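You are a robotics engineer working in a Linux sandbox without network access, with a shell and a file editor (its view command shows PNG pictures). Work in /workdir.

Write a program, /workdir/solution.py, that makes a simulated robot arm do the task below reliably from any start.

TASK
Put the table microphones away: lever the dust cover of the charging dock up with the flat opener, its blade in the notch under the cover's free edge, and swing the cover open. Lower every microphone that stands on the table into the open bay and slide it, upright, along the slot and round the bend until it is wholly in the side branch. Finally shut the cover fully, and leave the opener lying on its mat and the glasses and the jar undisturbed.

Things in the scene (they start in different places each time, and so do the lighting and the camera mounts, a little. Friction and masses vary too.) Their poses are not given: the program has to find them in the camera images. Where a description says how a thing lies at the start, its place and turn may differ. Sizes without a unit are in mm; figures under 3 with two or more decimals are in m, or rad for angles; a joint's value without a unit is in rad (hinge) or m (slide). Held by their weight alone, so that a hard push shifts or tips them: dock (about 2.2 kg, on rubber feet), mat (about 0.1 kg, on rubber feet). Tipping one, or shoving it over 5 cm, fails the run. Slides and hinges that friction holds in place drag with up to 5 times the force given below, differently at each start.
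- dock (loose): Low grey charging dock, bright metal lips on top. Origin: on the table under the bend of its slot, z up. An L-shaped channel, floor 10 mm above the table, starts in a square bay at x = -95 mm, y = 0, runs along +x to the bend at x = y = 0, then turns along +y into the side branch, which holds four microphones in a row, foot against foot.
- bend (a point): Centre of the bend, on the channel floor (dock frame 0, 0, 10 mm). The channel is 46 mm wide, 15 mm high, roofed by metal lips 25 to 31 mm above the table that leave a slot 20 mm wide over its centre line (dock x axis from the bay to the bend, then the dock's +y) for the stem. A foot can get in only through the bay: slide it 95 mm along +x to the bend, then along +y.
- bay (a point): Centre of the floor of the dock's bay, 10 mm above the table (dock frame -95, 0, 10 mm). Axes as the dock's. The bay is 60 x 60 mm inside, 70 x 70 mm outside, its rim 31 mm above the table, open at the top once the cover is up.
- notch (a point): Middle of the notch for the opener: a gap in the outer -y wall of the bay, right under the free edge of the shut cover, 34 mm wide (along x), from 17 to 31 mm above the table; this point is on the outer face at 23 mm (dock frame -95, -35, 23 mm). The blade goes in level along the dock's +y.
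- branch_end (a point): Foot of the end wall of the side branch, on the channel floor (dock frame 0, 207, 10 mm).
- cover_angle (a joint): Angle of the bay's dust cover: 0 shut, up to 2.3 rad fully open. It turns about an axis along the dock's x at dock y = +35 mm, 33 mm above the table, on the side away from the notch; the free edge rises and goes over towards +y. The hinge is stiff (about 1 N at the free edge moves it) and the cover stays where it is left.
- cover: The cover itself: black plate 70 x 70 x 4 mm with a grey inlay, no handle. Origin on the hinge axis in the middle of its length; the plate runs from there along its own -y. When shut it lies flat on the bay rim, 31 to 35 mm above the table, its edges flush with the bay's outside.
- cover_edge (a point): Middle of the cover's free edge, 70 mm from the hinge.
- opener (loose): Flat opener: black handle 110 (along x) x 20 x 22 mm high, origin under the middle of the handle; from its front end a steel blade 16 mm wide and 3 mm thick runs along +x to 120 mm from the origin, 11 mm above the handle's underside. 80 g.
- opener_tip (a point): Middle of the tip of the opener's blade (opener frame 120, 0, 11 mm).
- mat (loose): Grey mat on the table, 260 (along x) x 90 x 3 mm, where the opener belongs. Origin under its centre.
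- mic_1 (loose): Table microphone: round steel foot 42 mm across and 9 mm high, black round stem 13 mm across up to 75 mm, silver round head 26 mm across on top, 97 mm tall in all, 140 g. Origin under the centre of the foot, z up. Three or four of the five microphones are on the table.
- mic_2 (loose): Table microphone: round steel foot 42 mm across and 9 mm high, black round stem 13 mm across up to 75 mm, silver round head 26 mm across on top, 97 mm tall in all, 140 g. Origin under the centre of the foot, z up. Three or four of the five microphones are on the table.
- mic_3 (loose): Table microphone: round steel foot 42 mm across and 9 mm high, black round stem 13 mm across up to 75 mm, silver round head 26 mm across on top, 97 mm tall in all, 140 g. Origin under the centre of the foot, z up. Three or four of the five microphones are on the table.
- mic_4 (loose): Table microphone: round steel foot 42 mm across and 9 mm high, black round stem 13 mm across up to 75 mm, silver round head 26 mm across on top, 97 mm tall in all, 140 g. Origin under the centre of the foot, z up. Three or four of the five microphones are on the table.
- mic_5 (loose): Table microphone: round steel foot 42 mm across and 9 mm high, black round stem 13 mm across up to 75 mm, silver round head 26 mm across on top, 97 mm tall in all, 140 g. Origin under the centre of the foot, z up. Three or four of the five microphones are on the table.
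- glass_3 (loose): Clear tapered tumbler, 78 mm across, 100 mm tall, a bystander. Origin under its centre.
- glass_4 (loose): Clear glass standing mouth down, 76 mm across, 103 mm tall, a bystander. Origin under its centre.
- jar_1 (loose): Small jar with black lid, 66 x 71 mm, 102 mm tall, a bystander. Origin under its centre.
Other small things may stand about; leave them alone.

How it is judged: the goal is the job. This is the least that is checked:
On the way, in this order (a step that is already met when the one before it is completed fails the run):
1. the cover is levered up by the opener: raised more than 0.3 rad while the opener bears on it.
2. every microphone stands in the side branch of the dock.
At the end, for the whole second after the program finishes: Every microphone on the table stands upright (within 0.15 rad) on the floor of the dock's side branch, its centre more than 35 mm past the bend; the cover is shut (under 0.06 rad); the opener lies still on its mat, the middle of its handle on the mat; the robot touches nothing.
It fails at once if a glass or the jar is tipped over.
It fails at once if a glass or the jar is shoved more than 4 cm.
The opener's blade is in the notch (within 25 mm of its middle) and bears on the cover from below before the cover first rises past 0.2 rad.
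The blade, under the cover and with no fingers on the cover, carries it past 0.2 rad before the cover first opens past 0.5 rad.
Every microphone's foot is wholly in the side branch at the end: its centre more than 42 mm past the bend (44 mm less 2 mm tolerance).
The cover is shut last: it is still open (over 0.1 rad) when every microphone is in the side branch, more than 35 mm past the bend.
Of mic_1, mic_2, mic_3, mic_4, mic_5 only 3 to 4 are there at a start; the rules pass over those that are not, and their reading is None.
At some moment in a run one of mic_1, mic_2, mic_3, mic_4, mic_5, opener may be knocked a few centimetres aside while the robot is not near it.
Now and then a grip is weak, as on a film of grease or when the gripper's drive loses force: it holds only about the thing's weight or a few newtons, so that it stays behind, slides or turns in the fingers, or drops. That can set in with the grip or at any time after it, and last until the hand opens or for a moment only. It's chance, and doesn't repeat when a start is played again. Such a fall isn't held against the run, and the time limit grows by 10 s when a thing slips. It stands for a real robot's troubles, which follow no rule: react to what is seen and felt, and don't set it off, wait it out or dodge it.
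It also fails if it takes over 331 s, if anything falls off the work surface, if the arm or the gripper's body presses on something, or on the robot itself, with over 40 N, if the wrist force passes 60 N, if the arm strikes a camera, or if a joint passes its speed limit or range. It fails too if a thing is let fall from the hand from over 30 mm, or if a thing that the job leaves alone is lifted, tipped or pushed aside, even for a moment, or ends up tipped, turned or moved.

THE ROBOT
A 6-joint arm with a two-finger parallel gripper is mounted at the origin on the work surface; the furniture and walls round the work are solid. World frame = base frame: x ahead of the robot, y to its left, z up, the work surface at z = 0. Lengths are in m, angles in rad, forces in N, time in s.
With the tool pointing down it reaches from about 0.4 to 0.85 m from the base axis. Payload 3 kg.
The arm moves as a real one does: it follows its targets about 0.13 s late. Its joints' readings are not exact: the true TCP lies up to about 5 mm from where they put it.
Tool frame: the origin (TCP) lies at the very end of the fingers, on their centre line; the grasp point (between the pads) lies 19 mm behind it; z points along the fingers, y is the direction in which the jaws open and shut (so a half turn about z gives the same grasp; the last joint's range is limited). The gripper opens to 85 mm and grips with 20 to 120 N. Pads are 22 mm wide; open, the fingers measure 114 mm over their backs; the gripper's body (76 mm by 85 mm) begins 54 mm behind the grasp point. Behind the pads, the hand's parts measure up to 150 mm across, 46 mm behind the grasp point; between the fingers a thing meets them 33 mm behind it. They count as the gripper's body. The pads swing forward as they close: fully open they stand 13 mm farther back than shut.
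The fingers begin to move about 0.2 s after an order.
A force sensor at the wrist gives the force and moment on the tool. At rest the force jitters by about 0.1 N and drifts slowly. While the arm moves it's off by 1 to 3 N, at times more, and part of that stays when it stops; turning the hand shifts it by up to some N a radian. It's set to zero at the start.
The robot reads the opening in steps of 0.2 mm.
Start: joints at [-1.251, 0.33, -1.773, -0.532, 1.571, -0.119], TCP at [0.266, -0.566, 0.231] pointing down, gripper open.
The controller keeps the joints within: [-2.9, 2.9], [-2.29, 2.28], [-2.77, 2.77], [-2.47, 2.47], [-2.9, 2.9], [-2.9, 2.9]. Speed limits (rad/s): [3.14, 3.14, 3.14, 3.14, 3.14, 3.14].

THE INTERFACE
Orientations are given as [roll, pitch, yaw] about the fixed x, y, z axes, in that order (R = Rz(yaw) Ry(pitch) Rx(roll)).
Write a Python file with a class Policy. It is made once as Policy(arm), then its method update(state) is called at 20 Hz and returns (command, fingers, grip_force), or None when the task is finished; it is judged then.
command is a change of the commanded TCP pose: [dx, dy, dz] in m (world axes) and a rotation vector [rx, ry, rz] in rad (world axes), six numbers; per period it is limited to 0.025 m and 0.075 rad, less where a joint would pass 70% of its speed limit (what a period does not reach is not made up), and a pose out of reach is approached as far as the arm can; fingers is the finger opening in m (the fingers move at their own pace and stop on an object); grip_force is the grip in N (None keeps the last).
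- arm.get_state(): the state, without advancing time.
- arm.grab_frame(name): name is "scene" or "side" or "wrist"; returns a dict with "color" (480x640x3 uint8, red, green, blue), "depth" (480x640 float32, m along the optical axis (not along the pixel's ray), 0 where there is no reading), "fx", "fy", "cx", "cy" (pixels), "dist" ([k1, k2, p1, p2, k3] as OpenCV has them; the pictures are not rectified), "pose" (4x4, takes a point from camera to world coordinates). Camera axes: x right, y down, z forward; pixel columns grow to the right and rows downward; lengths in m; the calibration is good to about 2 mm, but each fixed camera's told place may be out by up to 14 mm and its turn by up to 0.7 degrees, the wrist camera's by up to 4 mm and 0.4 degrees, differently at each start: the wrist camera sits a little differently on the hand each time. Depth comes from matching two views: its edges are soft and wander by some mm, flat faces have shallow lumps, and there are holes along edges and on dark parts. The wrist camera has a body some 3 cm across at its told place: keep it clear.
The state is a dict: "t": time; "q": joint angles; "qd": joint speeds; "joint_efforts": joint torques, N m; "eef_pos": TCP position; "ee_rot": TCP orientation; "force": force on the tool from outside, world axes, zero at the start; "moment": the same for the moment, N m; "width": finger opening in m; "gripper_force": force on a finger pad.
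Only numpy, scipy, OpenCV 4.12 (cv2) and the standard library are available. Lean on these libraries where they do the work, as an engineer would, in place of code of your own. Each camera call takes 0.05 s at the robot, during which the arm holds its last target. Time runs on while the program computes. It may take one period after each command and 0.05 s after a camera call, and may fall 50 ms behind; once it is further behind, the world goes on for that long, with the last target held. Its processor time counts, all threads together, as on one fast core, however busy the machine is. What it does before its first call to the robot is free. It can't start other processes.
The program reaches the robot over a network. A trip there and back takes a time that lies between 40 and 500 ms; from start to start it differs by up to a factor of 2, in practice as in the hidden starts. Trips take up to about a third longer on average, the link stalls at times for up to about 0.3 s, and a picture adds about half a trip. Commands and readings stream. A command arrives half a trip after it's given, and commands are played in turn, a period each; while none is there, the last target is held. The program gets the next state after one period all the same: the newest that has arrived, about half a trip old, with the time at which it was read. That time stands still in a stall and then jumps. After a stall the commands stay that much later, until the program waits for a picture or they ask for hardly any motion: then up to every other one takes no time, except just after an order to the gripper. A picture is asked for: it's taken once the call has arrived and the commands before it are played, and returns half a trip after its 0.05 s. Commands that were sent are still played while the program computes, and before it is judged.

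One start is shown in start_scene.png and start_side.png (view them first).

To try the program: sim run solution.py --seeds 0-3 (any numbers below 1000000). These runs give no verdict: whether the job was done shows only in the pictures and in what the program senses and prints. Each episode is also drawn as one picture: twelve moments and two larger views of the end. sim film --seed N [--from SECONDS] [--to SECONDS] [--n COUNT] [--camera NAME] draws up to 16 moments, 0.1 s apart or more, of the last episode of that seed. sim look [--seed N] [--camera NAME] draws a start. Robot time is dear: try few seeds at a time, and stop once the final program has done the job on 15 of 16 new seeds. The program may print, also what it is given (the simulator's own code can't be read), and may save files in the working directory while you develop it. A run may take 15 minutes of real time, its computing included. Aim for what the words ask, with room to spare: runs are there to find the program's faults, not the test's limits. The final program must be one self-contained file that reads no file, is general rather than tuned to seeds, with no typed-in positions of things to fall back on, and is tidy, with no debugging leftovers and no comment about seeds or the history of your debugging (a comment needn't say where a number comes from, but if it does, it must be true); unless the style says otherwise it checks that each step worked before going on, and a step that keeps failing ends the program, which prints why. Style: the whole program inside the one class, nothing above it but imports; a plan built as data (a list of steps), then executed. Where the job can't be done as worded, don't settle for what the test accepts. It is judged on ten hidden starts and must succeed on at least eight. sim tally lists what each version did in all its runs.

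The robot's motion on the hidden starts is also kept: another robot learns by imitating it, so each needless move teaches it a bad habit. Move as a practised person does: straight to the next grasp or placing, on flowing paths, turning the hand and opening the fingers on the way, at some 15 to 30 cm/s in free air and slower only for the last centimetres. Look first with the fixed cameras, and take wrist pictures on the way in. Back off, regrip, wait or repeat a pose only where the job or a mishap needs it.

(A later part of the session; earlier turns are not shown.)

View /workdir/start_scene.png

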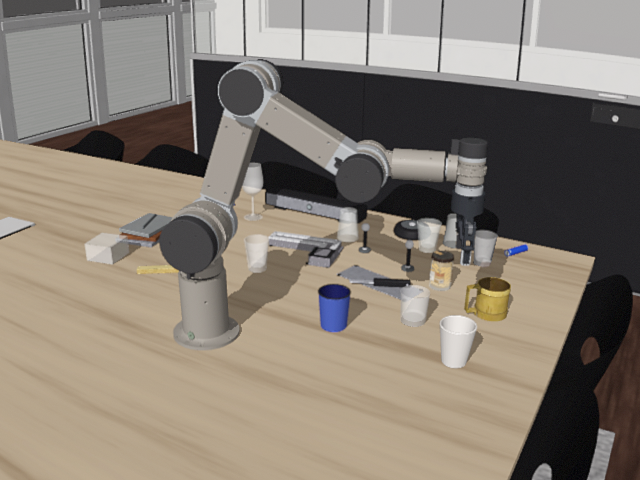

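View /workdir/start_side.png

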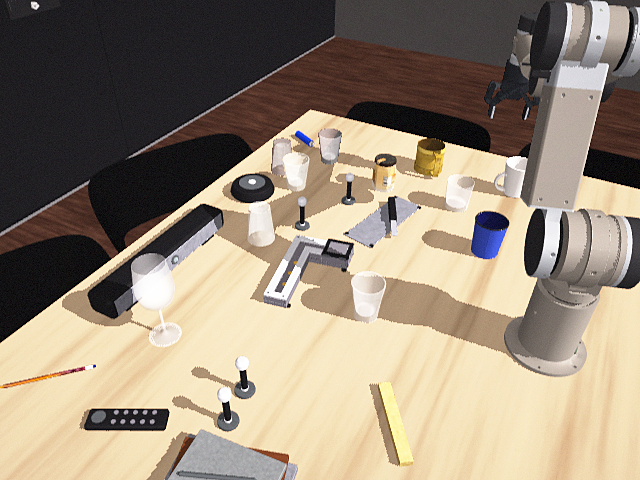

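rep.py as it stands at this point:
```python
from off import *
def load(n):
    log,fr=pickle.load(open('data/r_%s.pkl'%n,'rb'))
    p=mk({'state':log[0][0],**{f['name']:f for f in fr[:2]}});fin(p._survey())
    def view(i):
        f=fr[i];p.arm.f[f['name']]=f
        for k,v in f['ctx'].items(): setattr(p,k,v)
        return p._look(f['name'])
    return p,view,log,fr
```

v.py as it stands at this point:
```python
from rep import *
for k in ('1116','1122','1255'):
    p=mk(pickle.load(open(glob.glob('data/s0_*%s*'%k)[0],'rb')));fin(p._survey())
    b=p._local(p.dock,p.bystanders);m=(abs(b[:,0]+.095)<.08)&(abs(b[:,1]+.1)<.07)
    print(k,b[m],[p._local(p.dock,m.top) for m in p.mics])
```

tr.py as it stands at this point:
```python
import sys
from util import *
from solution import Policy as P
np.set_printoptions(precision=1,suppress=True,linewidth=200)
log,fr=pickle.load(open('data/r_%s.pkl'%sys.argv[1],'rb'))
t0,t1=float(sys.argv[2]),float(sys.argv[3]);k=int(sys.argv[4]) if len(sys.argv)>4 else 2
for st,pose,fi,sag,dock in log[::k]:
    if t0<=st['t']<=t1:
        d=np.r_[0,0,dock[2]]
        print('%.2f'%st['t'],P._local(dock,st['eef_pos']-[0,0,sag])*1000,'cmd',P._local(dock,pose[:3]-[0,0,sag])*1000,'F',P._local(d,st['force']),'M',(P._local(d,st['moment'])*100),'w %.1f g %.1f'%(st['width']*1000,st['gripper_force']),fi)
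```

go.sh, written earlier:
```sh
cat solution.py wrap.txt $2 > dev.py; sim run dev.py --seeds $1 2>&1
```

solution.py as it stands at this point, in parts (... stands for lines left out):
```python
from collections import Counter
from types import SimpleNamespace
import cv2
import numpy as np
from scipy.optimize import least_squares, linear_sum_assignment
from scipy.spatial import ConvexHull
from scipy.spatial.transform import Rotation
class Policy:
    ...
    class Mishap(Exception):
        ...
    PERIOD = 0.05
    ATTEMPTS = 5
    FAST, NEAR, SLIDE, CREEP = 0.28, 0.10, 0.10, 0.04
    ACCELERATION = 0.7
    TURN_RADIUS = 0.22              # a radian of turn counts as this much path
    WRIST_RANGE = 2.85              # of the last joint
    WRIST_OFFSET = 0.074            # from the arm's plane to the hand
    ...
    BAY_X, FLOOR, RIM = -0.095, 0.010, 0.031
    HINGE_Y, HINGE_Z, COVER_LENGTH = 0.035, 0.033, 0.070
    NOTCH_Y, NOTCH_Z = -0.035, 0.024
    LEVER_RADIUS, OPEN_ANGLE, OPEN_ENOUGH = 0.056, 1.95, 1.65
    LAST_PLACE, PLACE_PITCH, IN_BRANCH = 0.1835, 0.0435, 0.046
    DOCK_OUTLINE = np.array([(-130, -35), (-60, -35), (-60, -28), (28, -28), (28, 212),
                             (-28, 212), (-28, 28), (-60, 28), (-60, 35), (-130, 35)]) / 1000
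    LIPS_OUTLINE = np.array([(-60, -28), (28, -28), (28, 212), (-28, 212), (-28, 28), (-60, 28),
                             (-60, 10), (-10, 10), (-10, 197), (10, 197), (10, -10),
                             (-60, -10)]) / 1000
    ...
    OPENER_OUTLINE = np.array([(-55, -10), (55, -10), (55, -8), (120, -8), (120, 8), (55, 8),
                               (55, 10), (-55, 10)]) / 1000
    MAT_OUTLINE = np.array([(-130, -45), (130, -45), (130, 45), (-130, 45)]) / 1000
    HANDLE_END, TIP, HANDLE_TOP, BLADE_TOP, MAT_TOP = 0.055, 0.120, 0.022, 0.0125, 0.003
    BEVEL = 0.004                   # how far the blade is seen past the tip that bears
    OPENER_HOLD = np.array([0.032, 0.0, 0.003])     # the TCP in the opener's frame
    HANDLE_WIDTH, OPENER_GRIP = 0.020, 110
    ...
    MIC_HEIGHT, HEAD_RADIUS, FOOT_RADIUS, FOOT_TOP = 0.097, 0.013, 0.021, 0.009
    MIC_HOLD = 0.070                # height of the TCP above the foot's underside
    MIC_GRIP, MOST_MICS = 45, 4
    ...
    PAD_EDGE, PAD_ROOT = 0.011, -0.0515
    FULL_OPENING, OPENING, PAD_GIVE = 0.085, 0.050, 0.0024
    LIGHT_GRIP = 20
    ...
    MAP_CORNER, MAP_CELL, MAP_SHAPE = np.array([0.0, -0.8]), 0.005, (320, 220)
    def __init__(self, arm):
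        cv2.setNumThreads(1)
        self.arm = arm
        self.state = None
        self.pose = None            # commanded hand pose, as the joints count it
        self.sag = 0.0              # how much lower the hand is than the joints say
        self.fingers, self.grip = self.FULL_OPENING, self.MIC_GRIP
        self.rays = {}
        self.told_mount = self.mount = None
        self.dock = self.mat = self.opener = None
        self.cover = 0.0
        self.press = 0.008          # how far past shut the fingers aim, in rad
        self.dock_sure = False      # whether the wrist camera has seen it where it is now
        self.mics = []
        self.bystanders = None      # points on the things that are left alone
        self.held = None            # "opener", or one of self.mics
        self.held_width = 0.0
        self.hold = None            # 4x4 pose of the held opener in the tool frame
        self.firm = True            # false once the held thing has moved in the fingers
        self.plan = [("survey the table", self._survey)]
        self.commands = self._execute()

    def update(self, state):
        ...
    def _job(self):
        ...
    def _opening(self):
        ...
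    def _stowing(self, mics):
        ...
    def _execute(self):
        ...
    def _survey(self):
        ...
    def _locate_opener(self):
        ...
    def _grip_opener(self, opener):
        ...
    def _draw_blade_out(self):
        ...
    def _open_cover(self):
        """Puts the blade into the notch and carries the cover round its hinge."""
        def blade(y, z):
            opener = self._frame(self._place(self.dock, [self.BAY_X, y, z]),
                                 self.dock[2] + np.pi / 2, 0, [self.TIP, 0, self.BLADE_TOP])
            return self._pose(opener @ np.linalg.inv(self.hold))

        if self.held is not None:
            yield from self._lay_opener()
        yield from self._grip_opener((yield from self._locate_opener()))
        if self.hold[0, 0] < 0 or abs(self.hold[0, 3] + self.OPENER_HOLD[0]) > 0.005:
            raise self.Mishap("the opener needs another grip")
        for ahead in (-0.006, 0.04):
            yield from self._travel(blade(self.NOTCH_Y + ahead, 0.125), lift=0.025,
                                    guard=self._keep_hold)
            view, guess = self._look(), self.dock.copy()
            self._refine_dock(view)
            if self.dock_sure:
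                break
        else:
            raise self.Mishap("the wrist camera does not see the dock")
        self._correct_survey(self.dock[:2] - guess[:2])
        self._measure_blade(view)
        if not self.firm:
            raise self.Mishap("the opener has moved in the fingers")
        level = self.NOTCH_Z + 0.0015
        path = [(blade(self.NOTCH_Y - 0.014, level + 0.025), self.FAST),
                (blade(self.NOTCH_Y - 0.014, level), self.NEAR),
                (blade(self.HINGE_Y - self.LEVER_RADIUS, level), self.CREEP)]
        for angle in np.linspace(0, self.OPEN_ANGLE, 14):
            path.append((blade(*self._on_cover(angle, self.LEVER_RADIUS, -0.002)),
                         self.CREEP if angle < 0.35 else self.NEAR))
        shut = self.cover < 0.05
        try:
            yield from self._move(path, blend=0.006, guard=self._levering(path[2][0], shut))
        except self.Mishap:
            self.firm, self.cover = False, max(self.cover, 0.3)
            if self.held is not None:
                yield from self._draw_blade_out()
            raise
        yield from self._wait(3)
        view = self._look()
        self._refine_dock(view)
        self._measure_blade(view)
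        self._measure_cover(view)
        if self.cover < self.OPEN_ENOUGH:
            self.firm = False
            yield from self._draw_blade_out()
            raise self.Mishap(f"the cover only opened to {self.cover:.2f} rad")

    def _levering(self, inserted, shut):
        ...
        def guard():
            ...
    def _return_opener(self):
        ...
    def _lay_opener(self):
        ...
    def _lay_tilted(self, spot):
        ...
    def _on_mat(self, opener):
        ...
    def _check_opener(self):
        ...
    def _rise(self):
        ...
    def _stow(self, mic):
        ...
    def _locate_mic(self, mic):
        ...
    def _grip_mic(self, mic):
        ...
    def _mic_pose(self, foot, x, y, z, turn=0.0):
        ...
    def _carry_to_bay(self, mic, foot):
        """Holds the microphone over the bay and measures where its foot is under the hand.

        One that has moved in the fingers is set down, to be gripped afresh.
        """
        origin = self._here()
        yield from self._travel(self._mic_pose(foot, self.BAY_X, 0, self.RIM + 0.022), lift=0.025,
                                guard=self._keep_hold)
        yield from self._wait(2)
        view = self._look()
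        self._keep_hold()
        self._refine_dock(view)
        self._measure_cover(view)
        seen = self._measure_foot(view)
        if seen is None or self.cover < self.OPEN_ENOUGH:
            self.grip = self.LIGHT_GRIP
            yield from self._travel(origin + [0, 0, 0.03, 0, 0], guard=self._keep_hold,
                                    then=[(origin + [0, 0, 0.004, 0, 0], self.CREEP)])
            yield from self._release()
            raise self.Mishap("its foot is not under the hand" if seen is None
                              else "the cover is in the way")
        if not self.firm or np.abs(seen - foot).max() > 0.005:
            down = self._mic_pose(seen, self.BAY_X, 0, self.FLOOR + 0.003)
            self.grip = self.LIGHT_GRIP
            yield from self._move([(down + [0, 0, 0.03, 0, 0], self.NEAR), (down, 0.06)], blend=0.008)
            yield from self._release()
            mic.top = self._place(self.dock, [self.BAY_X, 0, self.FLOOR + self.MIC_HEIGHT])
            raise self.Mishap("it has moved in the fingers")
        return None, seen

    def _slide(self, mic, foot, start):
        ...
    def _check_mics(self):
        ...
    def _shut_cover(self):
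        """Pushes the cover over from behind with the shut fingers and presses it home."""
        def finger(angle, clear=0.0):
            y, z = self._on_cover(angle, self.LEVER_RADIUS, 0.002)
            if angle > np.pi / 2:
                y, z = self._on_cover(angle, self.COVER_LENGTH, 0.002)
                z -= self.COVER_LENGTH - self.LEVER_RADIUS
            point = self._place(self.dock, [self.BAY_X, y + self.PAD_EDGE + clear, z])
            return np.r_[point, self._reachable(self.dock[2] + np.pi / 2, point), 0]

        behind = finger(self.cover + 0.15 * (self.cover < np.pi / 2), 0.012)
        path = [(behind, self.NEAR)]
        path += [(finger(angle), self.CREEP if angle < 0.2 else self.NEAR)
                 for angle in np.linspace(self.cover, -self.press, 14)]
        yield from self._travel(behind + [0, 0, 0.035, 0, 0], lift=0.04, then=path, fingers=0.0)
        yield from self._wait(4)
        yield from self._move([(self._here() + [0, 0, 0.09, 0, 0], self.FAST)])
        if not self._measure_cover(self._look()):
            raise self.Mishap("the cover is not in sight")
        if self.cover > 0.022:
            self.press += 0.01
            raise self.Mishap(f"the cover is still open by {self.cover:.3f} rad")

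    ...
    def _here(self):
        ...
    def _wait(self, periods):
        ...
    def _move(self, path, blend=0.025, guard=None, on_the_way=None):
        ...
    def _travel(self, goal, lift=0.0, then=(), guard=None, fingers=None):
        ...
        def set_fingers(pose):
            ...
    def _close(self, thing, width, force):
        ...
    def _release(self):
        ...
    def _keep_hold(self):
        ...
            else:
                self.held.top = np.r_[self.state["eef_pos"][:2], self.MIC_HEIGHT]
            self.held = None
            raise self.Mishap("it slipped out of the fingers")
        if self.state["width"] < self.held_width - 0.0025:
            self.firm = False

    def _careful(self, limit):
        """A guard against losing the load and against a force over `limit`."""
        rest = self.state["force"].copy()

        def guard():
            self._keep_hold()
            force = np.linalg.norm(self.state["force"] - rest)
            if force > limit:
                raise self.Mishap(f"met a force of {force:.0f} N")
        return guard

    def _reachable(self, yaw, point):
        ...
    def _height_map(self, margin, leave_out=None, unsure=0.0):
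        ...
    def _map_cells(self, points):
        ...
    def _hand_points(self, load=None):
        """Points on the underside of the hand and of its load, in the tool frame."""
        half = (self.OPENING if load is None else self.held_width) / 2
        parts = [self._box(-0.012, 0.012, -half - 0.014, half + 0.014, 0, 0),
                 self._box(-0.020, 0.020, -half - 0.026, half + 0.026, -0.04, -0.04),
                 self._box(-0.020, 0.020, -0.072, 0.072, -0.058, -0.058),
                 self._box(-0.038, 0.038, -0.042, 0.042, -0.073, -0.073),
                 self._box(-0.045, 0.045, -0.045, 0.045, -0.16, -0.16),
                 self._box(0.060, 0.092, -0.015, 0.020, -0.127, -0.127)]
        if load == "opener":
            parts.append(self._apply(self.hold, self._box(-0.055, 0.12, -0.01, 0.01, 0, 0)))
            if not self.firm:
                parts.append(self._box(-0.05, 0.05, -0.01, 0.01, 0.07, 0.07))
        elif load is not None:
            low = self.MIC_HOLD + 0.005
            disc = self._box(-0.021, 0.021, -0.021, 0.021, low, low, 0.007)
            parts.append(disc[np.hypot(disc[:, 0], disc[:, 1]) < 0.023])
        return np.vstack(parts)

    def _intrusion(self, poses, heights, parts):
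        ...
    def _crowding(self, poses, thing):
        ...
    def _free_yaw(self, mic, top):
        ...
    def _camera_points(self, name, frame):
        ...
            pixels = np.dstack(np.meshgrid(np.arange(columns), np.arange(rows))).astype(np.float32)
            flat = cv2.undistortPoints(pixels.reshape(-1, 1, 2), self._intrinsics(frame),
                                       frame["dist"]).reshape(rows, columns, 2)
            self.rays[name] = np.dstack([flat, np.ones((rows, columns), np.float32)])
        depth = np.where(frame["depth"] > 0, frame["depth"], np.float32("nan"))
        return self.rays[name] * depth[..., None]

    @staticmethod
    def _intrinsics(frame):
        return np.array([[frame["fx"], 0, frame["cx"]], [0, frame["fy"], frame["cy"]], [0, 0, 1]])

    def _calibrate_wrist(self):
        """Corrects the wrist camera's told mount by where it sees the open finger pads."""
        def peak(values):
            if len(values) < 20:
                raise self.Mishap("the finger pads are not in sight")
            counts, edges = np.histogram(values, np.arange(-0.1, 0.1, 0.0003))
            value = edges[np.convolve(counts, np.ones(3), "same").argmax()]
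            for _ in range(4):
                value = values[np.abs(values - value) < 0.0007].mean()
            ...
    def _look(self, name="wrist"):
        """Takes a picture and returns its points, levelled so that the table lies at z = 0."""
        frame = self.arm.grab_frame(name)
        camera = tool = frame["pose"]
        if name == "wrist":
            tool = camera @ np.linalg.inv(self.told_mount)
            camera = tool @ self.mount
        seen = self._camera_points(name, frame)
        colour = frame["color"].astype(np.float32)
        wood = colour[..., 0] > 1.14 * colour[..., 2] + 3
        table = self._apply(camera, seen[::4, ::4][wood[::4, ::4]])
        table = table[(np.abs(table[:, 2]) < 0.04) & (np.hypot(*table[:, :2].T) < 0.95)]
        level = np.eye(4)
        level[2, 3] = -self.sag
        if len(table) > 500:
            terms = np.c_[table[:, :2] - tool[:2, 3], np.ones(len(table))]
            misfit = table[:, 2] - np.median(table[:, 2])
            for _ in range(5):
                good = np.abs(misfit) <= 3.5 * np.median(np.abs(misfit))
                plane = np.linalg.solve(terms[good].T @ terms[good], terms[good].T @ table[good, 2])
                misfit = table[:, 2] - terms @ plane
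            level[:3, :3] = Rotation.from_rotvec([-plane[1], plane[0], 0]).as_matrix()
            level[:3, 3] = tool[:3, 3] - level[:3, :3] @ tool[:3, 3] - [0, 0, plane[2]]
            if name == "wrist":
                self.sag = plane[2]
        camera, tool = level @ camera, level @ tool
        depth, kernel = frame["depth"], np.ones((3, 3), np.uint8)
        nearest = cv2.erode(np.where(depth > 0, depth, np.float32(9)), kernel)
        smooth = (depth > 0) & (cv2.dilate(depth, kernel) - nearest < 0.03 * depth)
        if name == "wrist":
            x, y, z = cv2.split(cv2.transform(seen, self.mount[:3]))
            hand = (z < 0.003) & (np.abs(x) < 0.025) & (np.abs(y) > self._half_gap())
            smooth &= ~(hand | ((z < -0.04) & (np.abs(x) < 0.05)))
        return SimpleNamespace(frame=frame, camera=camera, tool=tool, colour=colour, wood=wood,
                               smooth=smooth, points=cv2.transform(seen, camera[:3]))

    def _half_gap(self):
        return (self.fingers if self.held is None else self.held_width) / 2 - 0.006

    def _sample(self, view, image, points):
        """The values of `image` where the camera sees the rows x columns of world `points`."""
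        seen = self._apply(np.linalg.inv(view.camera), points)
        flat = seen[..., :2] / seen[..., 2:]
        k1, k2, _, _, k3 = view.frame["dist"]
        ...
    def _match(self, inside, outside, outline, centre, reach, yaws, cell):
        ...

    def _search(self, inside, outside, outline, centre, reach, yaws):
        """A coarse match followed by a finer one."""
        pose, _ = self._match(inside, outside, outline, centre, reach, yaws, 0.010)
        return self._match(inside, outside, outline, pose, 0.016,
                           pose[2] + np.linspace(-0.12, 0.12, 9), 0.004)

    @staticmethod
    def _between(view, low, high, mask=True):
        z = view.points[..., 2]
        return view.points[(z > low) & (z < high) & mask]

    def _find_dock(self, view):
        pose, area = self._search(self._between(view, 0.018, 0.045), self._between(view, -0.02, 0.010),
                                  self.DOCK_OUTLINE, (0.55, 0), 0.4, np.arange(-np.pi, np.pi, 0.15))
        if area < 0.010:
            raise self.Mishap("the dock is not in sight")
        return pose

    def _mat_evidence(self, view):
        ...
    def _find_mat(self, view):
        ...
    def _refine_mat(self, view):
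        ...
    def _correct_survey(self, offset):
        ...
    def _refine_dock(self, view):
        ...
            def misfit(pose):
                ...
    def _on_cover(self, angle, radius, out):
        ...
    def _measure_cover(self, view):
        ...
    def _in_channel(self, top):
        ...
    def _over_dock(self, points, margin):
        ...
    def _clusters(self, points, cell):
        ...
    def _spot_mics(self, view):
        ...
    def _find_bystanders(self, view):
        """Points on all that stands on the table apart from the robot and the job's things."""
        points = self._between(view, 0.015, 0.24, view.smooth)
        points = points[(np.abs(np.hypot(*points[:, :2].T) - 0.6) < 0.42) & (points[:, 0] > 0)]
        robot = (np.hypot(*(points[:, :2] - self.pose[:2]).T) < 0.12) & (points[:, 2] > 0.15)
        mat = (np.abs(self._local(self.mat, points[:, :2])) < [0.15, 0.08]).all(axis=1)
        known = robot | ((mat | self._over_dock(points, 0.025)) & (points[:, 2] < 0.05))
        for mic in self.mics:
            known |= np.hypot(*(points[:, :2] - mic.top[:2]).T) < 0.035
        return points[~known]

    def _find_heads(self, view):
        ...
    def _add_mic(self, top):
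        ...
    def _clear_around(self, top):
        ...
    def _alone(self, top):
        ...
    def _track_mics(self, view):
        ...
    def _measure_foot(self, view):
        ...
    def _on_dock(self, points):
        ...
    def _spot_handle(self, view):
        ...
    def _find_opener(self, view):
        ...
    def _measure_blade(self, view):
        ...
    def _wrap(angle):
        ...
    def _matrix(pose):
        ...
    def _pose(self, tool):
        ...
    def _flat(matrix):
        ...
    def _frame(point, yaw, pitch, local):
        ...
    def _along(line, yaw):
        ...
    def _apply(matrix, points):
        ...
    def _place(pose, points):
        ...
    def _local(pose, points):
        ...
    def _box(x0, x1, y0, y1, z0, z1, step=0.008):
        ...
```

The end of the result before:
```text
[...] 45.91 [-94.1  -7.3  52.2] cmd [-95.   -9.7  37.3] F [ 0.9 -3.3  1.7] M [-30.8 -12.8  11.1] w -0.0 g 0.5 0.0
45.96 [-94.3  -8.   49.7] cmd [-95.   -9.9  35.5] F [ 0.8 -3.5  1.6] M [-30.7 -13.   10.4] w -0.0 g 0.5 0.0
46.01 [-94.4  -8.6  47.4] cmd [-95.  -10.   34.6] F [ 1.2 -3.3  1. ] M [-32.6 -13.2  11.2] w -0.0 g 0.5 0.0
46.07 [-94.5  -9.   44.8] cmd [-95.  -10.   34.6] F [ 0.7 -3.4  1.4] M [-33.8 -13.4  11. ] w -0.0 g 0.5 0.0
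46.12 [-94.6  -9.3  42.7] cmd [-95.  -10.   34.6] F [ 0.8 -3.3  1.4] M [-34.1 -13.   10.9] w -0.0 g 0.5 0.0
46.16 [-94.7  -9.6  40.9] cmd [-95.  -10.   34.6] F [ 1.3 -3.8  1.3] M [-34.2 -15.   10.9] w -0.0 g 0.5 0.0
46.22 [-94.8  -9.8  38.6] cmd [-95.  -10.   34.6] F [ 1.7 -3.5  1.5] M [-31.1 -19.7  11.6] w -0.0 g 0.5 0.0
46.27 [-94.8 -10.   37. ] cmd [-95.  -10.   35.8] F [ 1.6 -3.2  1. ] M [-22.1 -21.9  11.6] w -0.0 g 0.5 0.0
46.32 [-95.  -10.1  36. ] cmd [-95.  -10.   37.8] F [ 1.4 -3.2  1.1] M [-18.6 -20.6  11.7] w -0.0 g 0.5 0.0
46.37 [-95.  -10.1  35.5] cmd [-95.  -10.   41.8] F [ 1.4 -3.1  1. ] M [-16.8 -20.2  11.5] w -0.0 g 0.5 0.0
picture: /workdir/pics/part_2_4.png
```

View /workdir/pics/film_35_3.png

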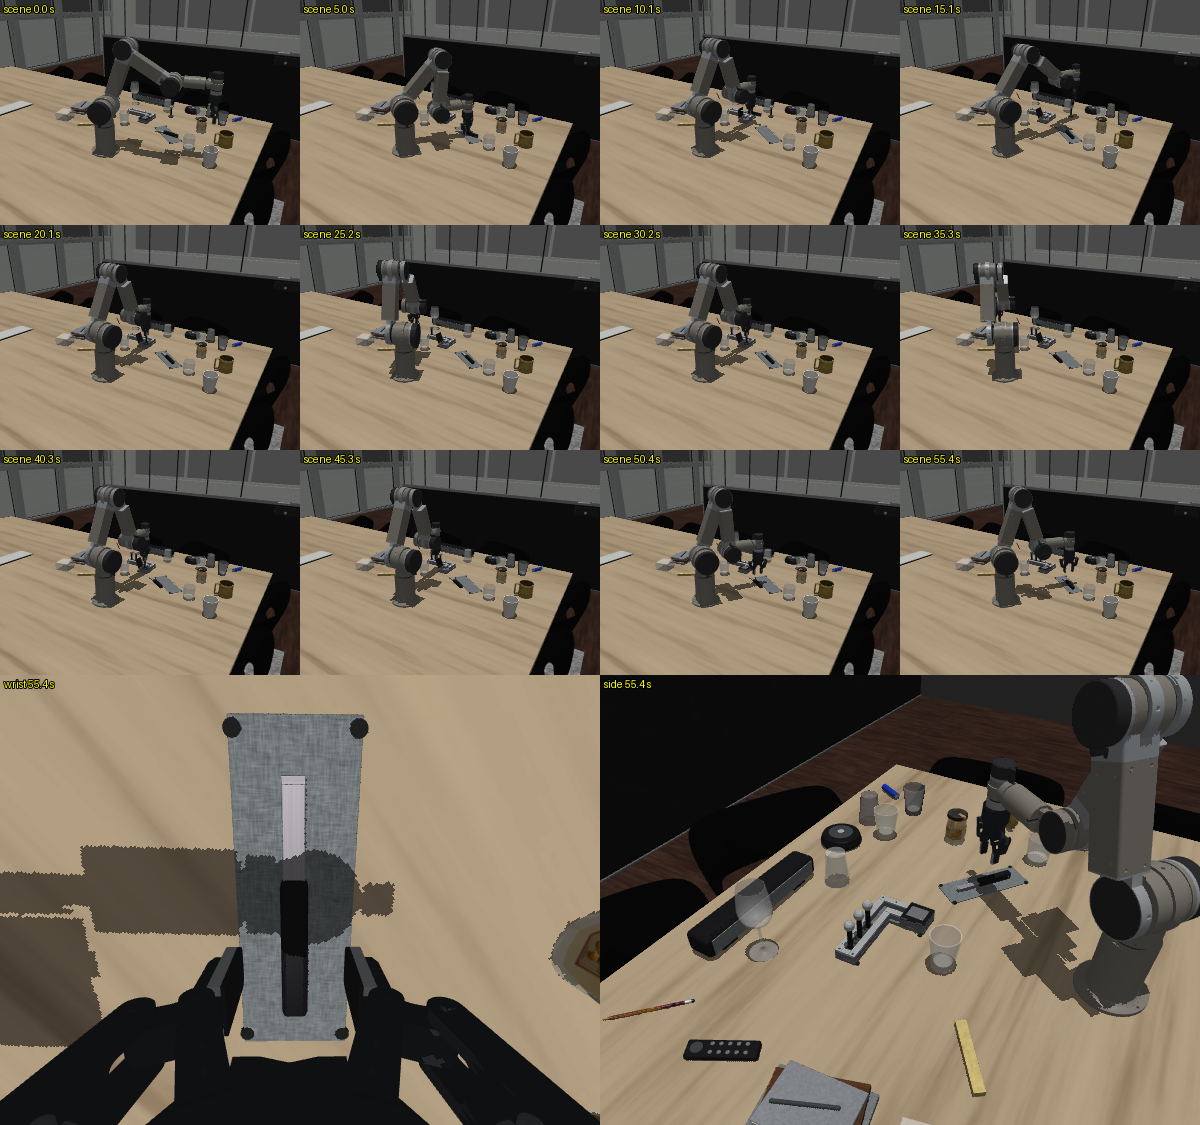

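```bash
cd /workdir; cat > ed.py <<'E'
s=open('solution.py').read()
def R(a,b):
    global s
    assert s.count(a)==1,(s.count(a),a); s=s.replace(a,b)
def B(a,b,new):
    global s
    assert s.count(a)==1 and s.count(b)==1,(a,b,s.count(a),s.count(b))
    i,j=s.index(a),s.index(b); assert i<j; s=s[:i]+new+s[j:]
def save(): open('solution.py','w').write(s)
E
python3 - <<'E'
from ed import *
R("self.press = 0.008 ","self.press = 0.016 ")
R("""        yield from self._wait(4)
        yield from self._move([(self._here() + [0, 0, 0.09""","""        yield from self._wait(6)
        yield from self._move([(self._here() + [0, 0, 0.09""")
R("""        depth, kernel = frame["depth"], np.ones((3, 3), np.uint8)
        nearest = cv2.erode(np.where(depth > 0, depth, np.float32(9)), kernel)
        smooth = (depth > 0) & (cv2.dilate(depth, kernel) - nearest < 0.03 * depth)
""","""        smooth = self._smooth(frame["depth"], 3)
""")
R("""    def _half_gap(self):
        return (self.fingers if self.held is None else self.held_width) / 2 - 0.006
""",'''    @staticmethod
    def _smooth(depth, size):
        """The pixels with no depth edge in a window of `size`; edges smear out into ghost points."""
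        window = np.ones((size, size), np.uint8)
        nearest = cv2.erode(np.where(depth > 0, depth, np.float32(9)), window)
        return (depth > 0) & (cv2.dilate(depth, window) - nearest < 0.03 * depth)
''')
R("""            hand = (z < 0.003) & (np.abs(x) < 0.025) & (np.abs(y) > self._half_gap())
""","""            gap = self.fingers if self.held is None else self.held_width
            hand = (z < 0.003) & (np.abs(x) < 0.025) & (np.abs(y) > gap / 2 - 0.006)
""")
R("""        points = self._between(view, 0.015, 0.24, view.smooth)
""","""        solid = np.zeros(self.MAP_SHAPE, np.uint8)
        solid[self._map_cells(self._between(view, 0.015, 0.24, self._smooth(view.frame["depth"], 5)))] = 1
        solid = cv2.dilate(solid, np.ones((3, 3), np.uint8))
        points = self._between(view, 0.015, 0.24)
        points = points[solid[self._map_cells(points)] > 0]
""")
R("""        if not self.firm or np.abs(seen - foot).max() > 0.005:""","""        if self._grip_weak() or np.abs(seen - foot).max() > 0.005:""")
R("""            raise self.Mishap("it has moved in the fingers")
        return None""","""            raise self.Mishap("the grip on it gave way")
        return None""")
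R("""        if not self.firm:
            raise self.Mishap("the opener has moved in the fingers")""","""        if self._grip_weak():
            self.firm = False
            raise self.Mishap("the grip on the opener gave way")""")
R("""    def _careful(self""","""    def _grip_weak(self):
        return not self.firm or self.state["gripper_force"] < 0.5 * self.grip

    def _careful(self""")
save()
E
cat > v.py <<'E'
from rep import *
ims=[]
for fn in sorted(glob.glob('data/s0_*'))[4:16]:
    p=mk(pickle.load(open(fn,'rb')));fin(p._survey())
    ims.append(hcol(p._height_map(0.0),0,.2)[60:260,35:185][::-1])
cv2.imwrite('a.png',cv2.resize(np.vstack([np.hstack(ims[i:i+6]) for i in (0,6)]),None,fx=2.1,fy=2.1,interpolation=0))
E
python3 v.py
```

View /workdir/a.png

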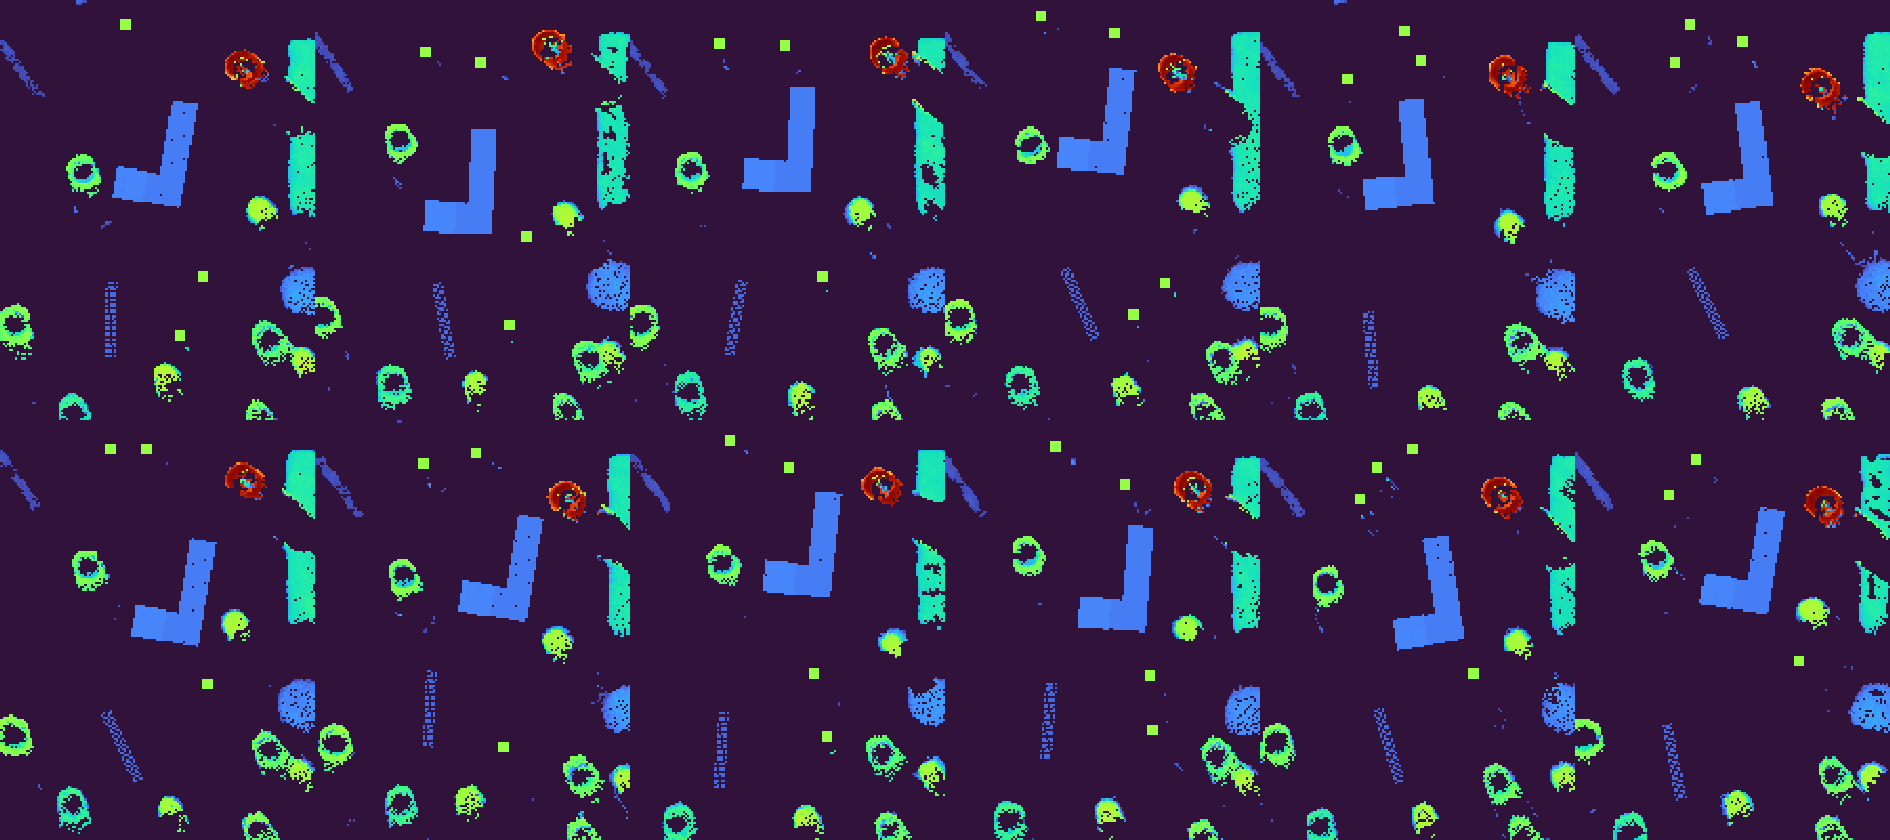

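```bash
cd /workdir; python3 - <<'E'
from ed import *
R("""        solid = cv2.dilate(solid, np.ones((3, 3), np.uint8))
""","""        _, labels, stats, _ = cv2.connectedComponentsWithStats(cv2.dilate(solid, None))
        solid = (labels > 0) & (stats[labels, cv2.CC_STAT_AREA] > 40)
""")
R("points[solid[self._map_cells(points)] > 0]","points[solid[self._map_cells(points)]]")
save()
E
bash go.sh 6-13 | grep -v -E "done: (survey|lever|lay|check that no)|hold .*True|drawn"
```

```text
seed 6: ran (59.84 s, 0.17 s of it while the program computed)
  peaks (forces smoothed over 0.04 s; joint_speed as a share of its limit): {'wrist_N': 11.36, 'joint_speed': 0.29}
  printed:
       handle [-0.0319 -0.0141]
       dock d [ 3.8 -9.8 -2. ]
       cover True 1.95
     22.5 s  done: stow microphone 3
     33.1 s  done: stow microphone 4
       mic 2 moved [0.0158 0.0556 0.0003]
     43.5 s  done: stow microphone 2
       foot [ 0.0004 -0.0004 -0.0731]
     53.4 s  done: stow microphone 1
       row [[0.0, 56.0, 107.0], [0.0, 98.0, 108.0], [1.0, 182.0, 108.0], [1.0, 140.0, 108.0]]
       cover True 0.007
     57.9 s  done: shut the cover
       handle [-0.0291 -0.0008]
     58.2 s  done: check that the opener is on its mat
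    The job is done.
    /workdir/data/r_2015.pkl
seed 7: ran (60.87 s, 0.09 s of it while the program computed)
  peaks (forces smoothed over 0.04 s; joint_speed as a share of its limit): {'wrist_N': 11.99, 'joint_speed': 0.33}
  printed:
       handle [-0.0312 -0.0056]
       dock d [ -2.8 -10.9  -4.3]
       cover True 1.956
     25.6 s  done: stow microphone 2
     35.7 s  done: stow microphone 1
     45.8 s  done: stow microphone 4
     49.9 s  could not stow microphone 5: it is not to be seen standing where it was
     52.3 s  could not stow microphone 5: it is not to be seen standing where it was
     54.6 s  could not stow microphone 5: it is not to be seen standing where it was
     57.0 s  could not stow microphone 5: it is not to be seen standing where it was
     59.3 s  could not stow microphone 5: it is not to be seen standing where it was
    Giving up: could not stow microphone 5 in 5 attempts.
    /workdir/data/r_2019.pkl
seed 8: ran (57.44 s, 0.15 s of it while the program computed)
  peaks (forces smoothed over 0.04 s; joint_speed as a share of its limit): {'wrist_N': 11.41, 'joint_speed': 0.31}
  printed:
       handle [-0.0503 -0.0084]
       dock d [ 2.9  9.8 14.7]
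       cover True 1.949
     24.9 s  done: stow microphone 2
     34.9 s  done: stow microphone 3
     44.9 s  done: stow microphone 1
       row [[0.0, 99.0, 107.0], [1.0, 183.0, 108.0], [0.0, 141.0, 107.0]]
       cover True 0.007
     49.5 s  done: shut the cover
       handle [0.0417 0.0316]
     49.8 s  done: check that the opener is on its mat
     55.1 s  done: put the opener back on its mat
     56.0 s  done: take the hand away
    The job is done.
    /workdir/data/r_2020.pkl
seed 9: ran (59.91 s, 0.15 s of it while the program computed)
  peaks (forces smoothed over 0.04 s; joint_speed as a share of its limit): {'wrist_N': 13.09, 'joint_speed': 0.37}
  printed:
       handle [-0.0565 -0.0059]
       dock d [-12.9  -8.3 -24.6]
       cover True 1.935
     24.2 s  done: stow microphone 3
     28.2 s  could not stow microphone 2: it slipped out of the fingers
     37.4 s  done: stow microphone 2
     47.7 s  done: stow microphone 1
       row [[-0.0, 99.0, 107.0], [1.0, 141.0, 107.0], [0.0, 183.0, 107.0]]
       cover True 0.006
     52.3 s  done: shut the cover
       handle [0.0185 0.0663]
     52.6 s  done: check that the opener is on its mat
     57.6 s  done: put the opener back on its mat
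     58.5 s  done: take the hand away
    The job is done.
    /workdir/data/r_2022.pkl
seed 10: ran (52.63 s, 0.14 s of it while the program computed)
  peaks (forces smoothed over 0.04 s; joint_speed as a share of its limit): {'wrist_N': 11.55, 'joint_speed': 0.34}
  printed:
       handle [-0.0455  0.0066]
       dock d [ -8.7 -16.  -31. ]
       cover True 1.947
     22.8 s  done: stow microphone 3
     33.4 s  done: stow microphone 2
     43.9 s  done: stow microphone 1
       row [[1.0, 100.0, 107.0], [0.0, 140.0, 107.0], [2.0, 182.0, 108.0]]
       cover True 0.007
     48.6 s  done: shut the cover
       handle None
       handle None
     48.9 s  done: check that the opener is on its mat
     51.0 s  done: put the opener back on its mat
     51.0 s  done: take the hand away
    The job is done.
    /workdir/data/r_2060.pkl
seed 11: ran (53.0 s, 0.11 s of it while the program computed)
  peaks (forces smoothed over 0.04 s; joint_speed as a share of its limit): {'wrist_N': 12.65, 'joint_speed': 0.34}
  printed:
       handle [-0.0308 -0.0002]
       mic 3 moved [-0.0202 -0.0043  0.0003]
       dock d [-21.1  -0.5 -36.6]
       dock d [-2.  -0.5 11.6]
       cover True 1.954
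       foot [-0.0028 -0.0015 -0.0731]
     24.9 s  done: stow microphone 2
       foot [-0.002   0.0007 -0.0717]
     35.4 s  done: stow microphone 1
       mic 3 moved [0.0527 0.0179 0.0003]
     46.3 s  done: stow microphone 3
       row [[1.0, 141.0, 108.0], [2.0, 182.0, 108.0], [0.0, 100.0, 108.0]]
       cover True 0.01
     51.0 s  done: shut the cover
       handle [-0.0267  0.0004]
     51.4 s  done: check that the opener is on its mat
    The job is done.
    /workdir/data/r_2063.pkl
seed 12: ran (58.66 s, 0.17 s of it while the program computed)
  peaks (forces smoothed over 0.04 s; joint_speed as a share of its limit): {'wrist_N': 7.36, 'joint_speed': 0.33}
  printed:
       handle [-0.0282  0.0028]
       dock d [ -2.2 -10.3  38. ]
       cover True 1.95
       mic 2 moved [0.0725 0.0076 0.0002]
     23.1 s  done: stow microphone 3
     32.6 s  done: stow microphone 2
     42.5 s  done: stow microphone 1
     52.4 s  done: stow microphone 4
       row [[1.0, 95.0, 107.0], [0.0, 139.0, 108.0], [0.0, 181.0, 108.0], [-0.0, 54.0, 107.0]]
       cover True 0.007
     56.8 s  done: shut the cover
       handle [-0.0244 -0.0009]
     57.1 s  done: check that the opener is on its mat
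    The job is done.
    /workdir/data/r_2076.pkl
seed 13: ran (59.77 s, 0.15 s of it while the program computed)
  peaks (forces smoothed over 0.04 s; joint_speed as a share of its limit): {'wrist_N': 9.75, 'joint_speed': 0.34}
  printed:
       handle [-0.0264  0.005 ]
       dock d [ -7.5   3.1 -19.7]
       cover True 1.959
     22.4 s  done: stow microphone 3
     33.9 s  done: stow microphone 4
     43.4 s  done: stow microphone 2
     53.2 s  done: stow microphone 1
       row [[-0.0, 55.0, 107.0], [0.0, 97.0, 107.0], [0.0, 182.0, 107.0], [0.0, 139.0, 107.0]]
       cover True 0.006
     57.8 s  done: shut the cover
       handle [-0.0232  0.001 ]
     58.1 s  done: check that the opener is on its mat
    The job is done.
    /workdir/data/r_2086.pkl
8 run
```

```bash
cd /workdir; cat > v.py <<'E'
from rep import *
p,view,log,fr=load(2019)
print(p.dock,[m.top for m in p.mics])
a=fr[0]['color'][...,::-1].copy()
for m in p.mics: cv2.circle(a,tuple(proj(fr[0],m.top).astype(int)),10,(0,0,255))
p,view,log,fr2=load(2060)
ims=[cv2.resize(f['color'][150:390,200:520,::-1],None,fx=2,fy=2) for f in fr2 if f['name']!='wrist'][-2:]
cv2.imwrite('a.png',np.hstack([a]+ims))
E
python3 v.py; python3 tr.py 2022 27 28.4 1
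```

View /workdir/a.png

```text
[ 0.574   0.126  -0.1116] [array([0.3998, 0.461 , 0.097 ]), array([0.578 , 0.4207, 0.097 ]), array([ 0.6201, -0.2461,  0.097 ]), array([ 0.6956, -0.1725,  0.097 ]), array([0.8382, 0.2882, 0.097 ])]
27.00 [ 11.8 364.6  84.3] cmd [  9.8 364.1  70.2] F [-2.6  1.5  0.3] M [-1.1 -1.1 -6. ] w 50.0 g 0.0 0.0
27.05 [ 12.3 364.8  80.6] cmd [  9.8 364.1  70.2] F [-2.4  1.1 -0.3] M [-1.6 -1.7 -5.8] w 50.0 g 0.0 0.0
27.09 [ 12.5 364.9  78. ] cmd [  9.8 364.1  70.2] F [-2.1  1.3 -0.1] M [-1.6 -3.2 -6.1] w 50.0 g 0.0 0.0
27.15 [ 12.  364.7  74.8] cmd [  9.8 364.1  70.2] F [-2.9  1.1 -0.6] M [-1.5 -0.9 -5.5] w 50.0 g 0.0 0.0
27.20 [ 11.4 364.5  73.1] cmd [  9.8 364.1  70.2] F [-2.5  1.5 -0.5] M [-2.  -1.2 -6.5] w 50.0 g 0.0 0.0
27.25 [ 11.2 364.3  72.3] cmd [  9.8 364.1  70.2] F [-3.   1.7 -0.3] M [-1.  -2.  -6.7] w 50.0 g 0.0 0.0
27.29 [ 11.  364.3  72. ] cmd [  9.8 364.1  70.2] F [-2.7  1.3 -0.1] M [-1.4 -1.5 -5.7] w 47.6 g 0.0 0.0
27.35 [ 10.7 364.2  71.6] cmd [  9.8 364.1  70.2] F [-2.8  1.7 -0.1] M [-1.9 -1.4 -5.6] w 39.2 g 0.0 0.0
27.40 [ 10.6 364.   71.4] cmd [  9.8 364.1  70.2] F [-2.6  1.3 -0.2] M [-1.1 -1.4 -6. ] w 31.7 g 0.0 0.0
27.45 [ 10.4 364.2  71.3] cmd [  9.8 364.1  70.2] F [-5.6  1.2  7.1] M [-5.3 42.5 -5.9] w 24.4 g 24.9 0.0
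27.50 [ 10.5 364.4  71.5] cmd [  9.8 364.1  70.2] F [-3.5  1.4  3. ] M [-8.  11.4 -6.9] w 23.7 g 43.9 0.0
27.54 [ 10.5 364.3  71.5] cmd [  9.8 364.1  70.2] F [-3.7  1.   3.8] M [-8.9 16.4 -6.3] w 23.7 g 44.0 0.0
27.60 [ 10.5 364.3  71.4] cmd [  9.8 364.1  71.3] F [-3.7  1.1  3.8] M [-8.6 16.7 -6.3] w 23.7 g 44.0 0.0
27.65 [ 10.4 364.4  71.4] cmd [  9.8 364.1  73.6] F [-3.8  1.3  3.1] M [-7.1 17.5 -5.4] w 23.7 g 44.0 0.0
27.69 [ 10.4 364.3  71.4] cmd [  9.8 364.1  77.8] F [-3.5  1.3  3.1] M [-6.8 17.2 -5.8] w 23.7 g 44.0 0.0
27.74 [ 10.  364.2  71. ] cmd [  9.8 364.1  83.5] F [-3.1  1.5  0.5] M [ 2.7  5.1 -5.8] w 25.0 g 8.2 0.0
27.80 [  9.8 364.1  70.8] cmd [  9.6 363.6  88.4] F [-2.5  1.4  0.4] M [-1.7 -8.1 -5.8] w 25.2 g 5.1 0.0
27.85 [  9.8 364.1  70.8] cmd [  9.2 362.   93. ] F [-2.2  1.5  0.3] M [-1.3 -8.  -5.3] w 25.2 g 5.1 0.0
27.90 [  9.8 364.1  70.8] cmd [  8.5 359.6  97. ] F [-1.8  1.7  0. ] M [  0.6 -12.6  -5.7] w 25.2 g 5.0 0.0
27.95 [  9.1 363.8  71.9] cmd [  7.6 356.5 100.5] F [-2.8  1.4 -1.7] M [-1.1 -7.  -5.7] w 25.2 g 4.8 0.0
27.99 [  8.5 363.5  74.6] cmd [  6.5 352.7 103.5] F [-2.8  0.9 -1.3] M [-1.5 -6.6 -5.7] w 25.2 g 4.7 0.0
28.05 [  8.1 363.4  80.3] cmd [  5.  347.7 107.1] F [-2.6  1.8 -1.3] M [-0.6 -6.4 -5.9] w 25.2 g 4.3 0.0
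28.10 [  8.1 363.4  86.3] cmd [  3.2 341.4 111.7] F [-3.4  0.6 -1.3] M [-2.1 -3.2 -5.7] w 25.2 g 3.6 0.0
28.15 [  7.9 363.3  92.3] cmd [  1.  333.7 117.2] F [-2.   1.5  0.5] M [ -0.6 -13.5  -5.2] w 21.6 g 0.4 0.0
28.20 [  6.7 362.3  97.1] cmd [ -1.6 324.7 123.8] F [-3.   2.5  0.1] M [ 4.6 -1.1 -6. ] w 13.6 g 0.0 0.0
28.25 [  5.4 359.4 100.8] cmd [ -1.6 324.7 124.9] F [-3.   2.6 -0.7] M [ 3.  -1.3 -5.8] w 5.5 g 0.0 0.05
28.30 [  4.2 354.7 104.4] cmd [ -1.6 324.7 126.9] F [-2.1  2.1 -1.1] M [ 2.8 -2.2 -5.6] w 0.2 g 0.0 0.05
28.34 [  3.1 349.9 107.9] cmd [ -1.6 324.7 130.8] F [-2.4  1.7 -0.3] M [ 0.8 -2.9 -5.6] w 0.0 g 0.0 0.05
28.40 [  1.2 342.  113.6] cmd [ -1.6 324.8 135.1] F [-2.8  1.8 -1. ] M [-0.4 -2.  -5.7] w 0.0 g 0.0 0.05
```

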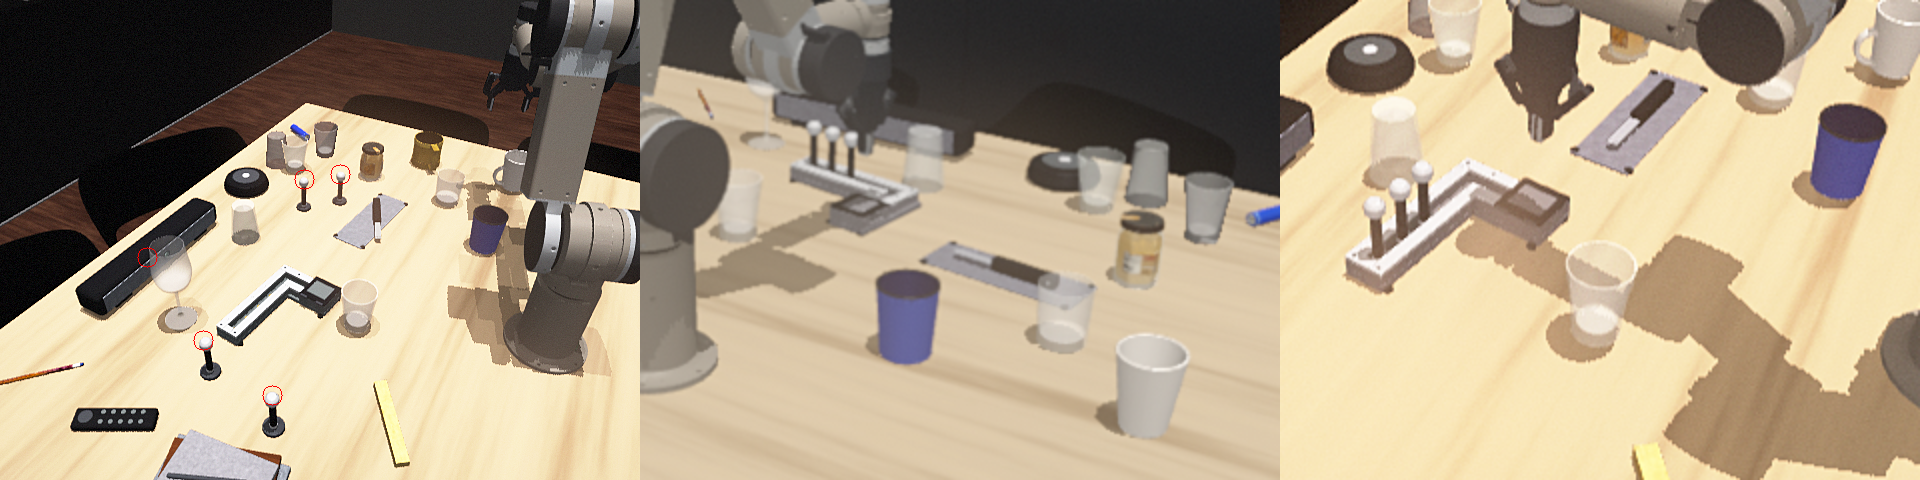

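```bash
cd /workdir; python3 - <<'E'
from ed import *
B("    def _spot_mics(self","    def _find_bystanders(",'''    def _spot_mics(self, view):
        """Tops of the microphones that a fixed camera sees: small, free heads on dark stems."""
        points = self._between(view, 0.068, 0.16)
        points = points[(np.abs(np.hypot(*points[:, :2].T) - 0.62) < 0.3) & (points[:, 0] > 0.1)]
        groups = [group for floor in (0.068, 0.078) for group in
                  sorted(self._clusters(points[points[:, 2] > floor], 0.006), key=len, reverse=True)]
        eye, grey, up = view.camera[:3, 3], view.colour.mean(axis=2), np.array([0, 0, 1])
        tops = []
        for group in groups:
            sight = np.median(group, axis=0) - eye
            side = np.cross(up, sight) / np.linalg.norm(sight[:2])
            head = eye + sight * (0.086 - eye[2]) / sight[2]
            if (len(group) < 8 or not 0.078 < group[:, 2].max() < 0.112
                    or np.ptp(group @ side) > 0.036 or np.ptp(group @ np.cross(side, up)) > 0.06
                    or any(np.linalg.norm(top[:2] - head[:2]) < 0.04 for top in tops)):
                continue
            around = head + np.array([[0.024 * side, -0.024 * side, 0.03 * up]])
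            free = ~(self._sample(view, view.points[..., 2], around) > 0.075)
            stem = self._sample(view, grey, head + np.outer(np.linspace(-0.055, -0.03, 6), up)[:, None]
                                + np.outer(np.linspace(-0.018, 0.018, 13), side))
            darkest = np.median(stem[:, 4:9].min(axis=1))
            beside = np.median(np.minimum(stem[:, :4].max(axis=1), stem[:, 9:].max(axis=1)))
            bright = self._sample(view, grey, head[None, None])[0, 0]
            if free.all() and darkest < 0.75 * min(bright, beside):
                tops.append(np.r_[head[:2], self.MIC_HEIGHT])
        return tops[:self.MOST_MICS]

''')
save()
E
cat > v.py <<'E'
from rep import *
import sys
P=[]
for fn in sorted(glob.glob('data/s0_*')):
    p=mk(pickle.load(open(fn,'rb')));fin(p._survey());print(len(p.mics),end=' ')
print()
print("3 4 3 3 3 4 3 4 3 3 3 3 4 4 4 3 3 4 3 3 4 4 3 3 (before)")
for n in (1834,1831,1833,1836,2015,2019,2020,2022,2060,2063,2076,2086):
    p,view,log,fr=load(n);print(n,len(p.mics),[len(p._spot_mics(view(i))) for i,f in enumerate(fr) if f['name']=='side'])
p,view,log,fr=load(2060)
i=[k for k,f in enumerate(fr) if f['name']=='side'][-1];v=view(i)
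def tr(fr_,ev,arg):
    if fr_.f_code.co_name=='_spot_handle':
        def loc(f,e,a):
            if e=='return':
                L=f.f_locals;print(L['area'],L['cloth'].sum(),L.get('black'),L.get('grey'),L['handles'],L.get('length'),L.get('width'));cv2.imwrite('a.png',cv2.resize(np.hstack([np.nan_to_num(L['light']),L['dark']*255,L['free']*255]).astype(np.uint8),None,fx=4,fy=4))
            return loc
        return loc
sys.settrace(tr);p._spot_handle(v)
E
python3 v.py
```

View /workdir/a.png

```text
3 4 3 3 3 4 3 4 3 3 3 3 4 4 4 3 3 4 3 3 4 4 3 3 
3 4 3 3 3 4 3 4 3 3 3 3 4 4 4 3 3 4 3 3 4 4 3 3 (before)
1834 4 [4]
1831 3 [3, 0]
1833 3 [3, 0]
1836 3 [3, 3]
2015 4 [4]
2019 4 [4]
2020 3 [3, 0]
2022 3 [3, 1]
2060 3 [3, 1, 2]
2063 3 [3, 2]
2076 4 [4]
2086 4 [4]
0.021125 1199 75.880264 181.0078 [array([ 0.4274, -0.4547,  2.4089]), array([ 0.4804, -0.316 ,  1.4741])] 0.01697056274847708 0.014142135623730956
```

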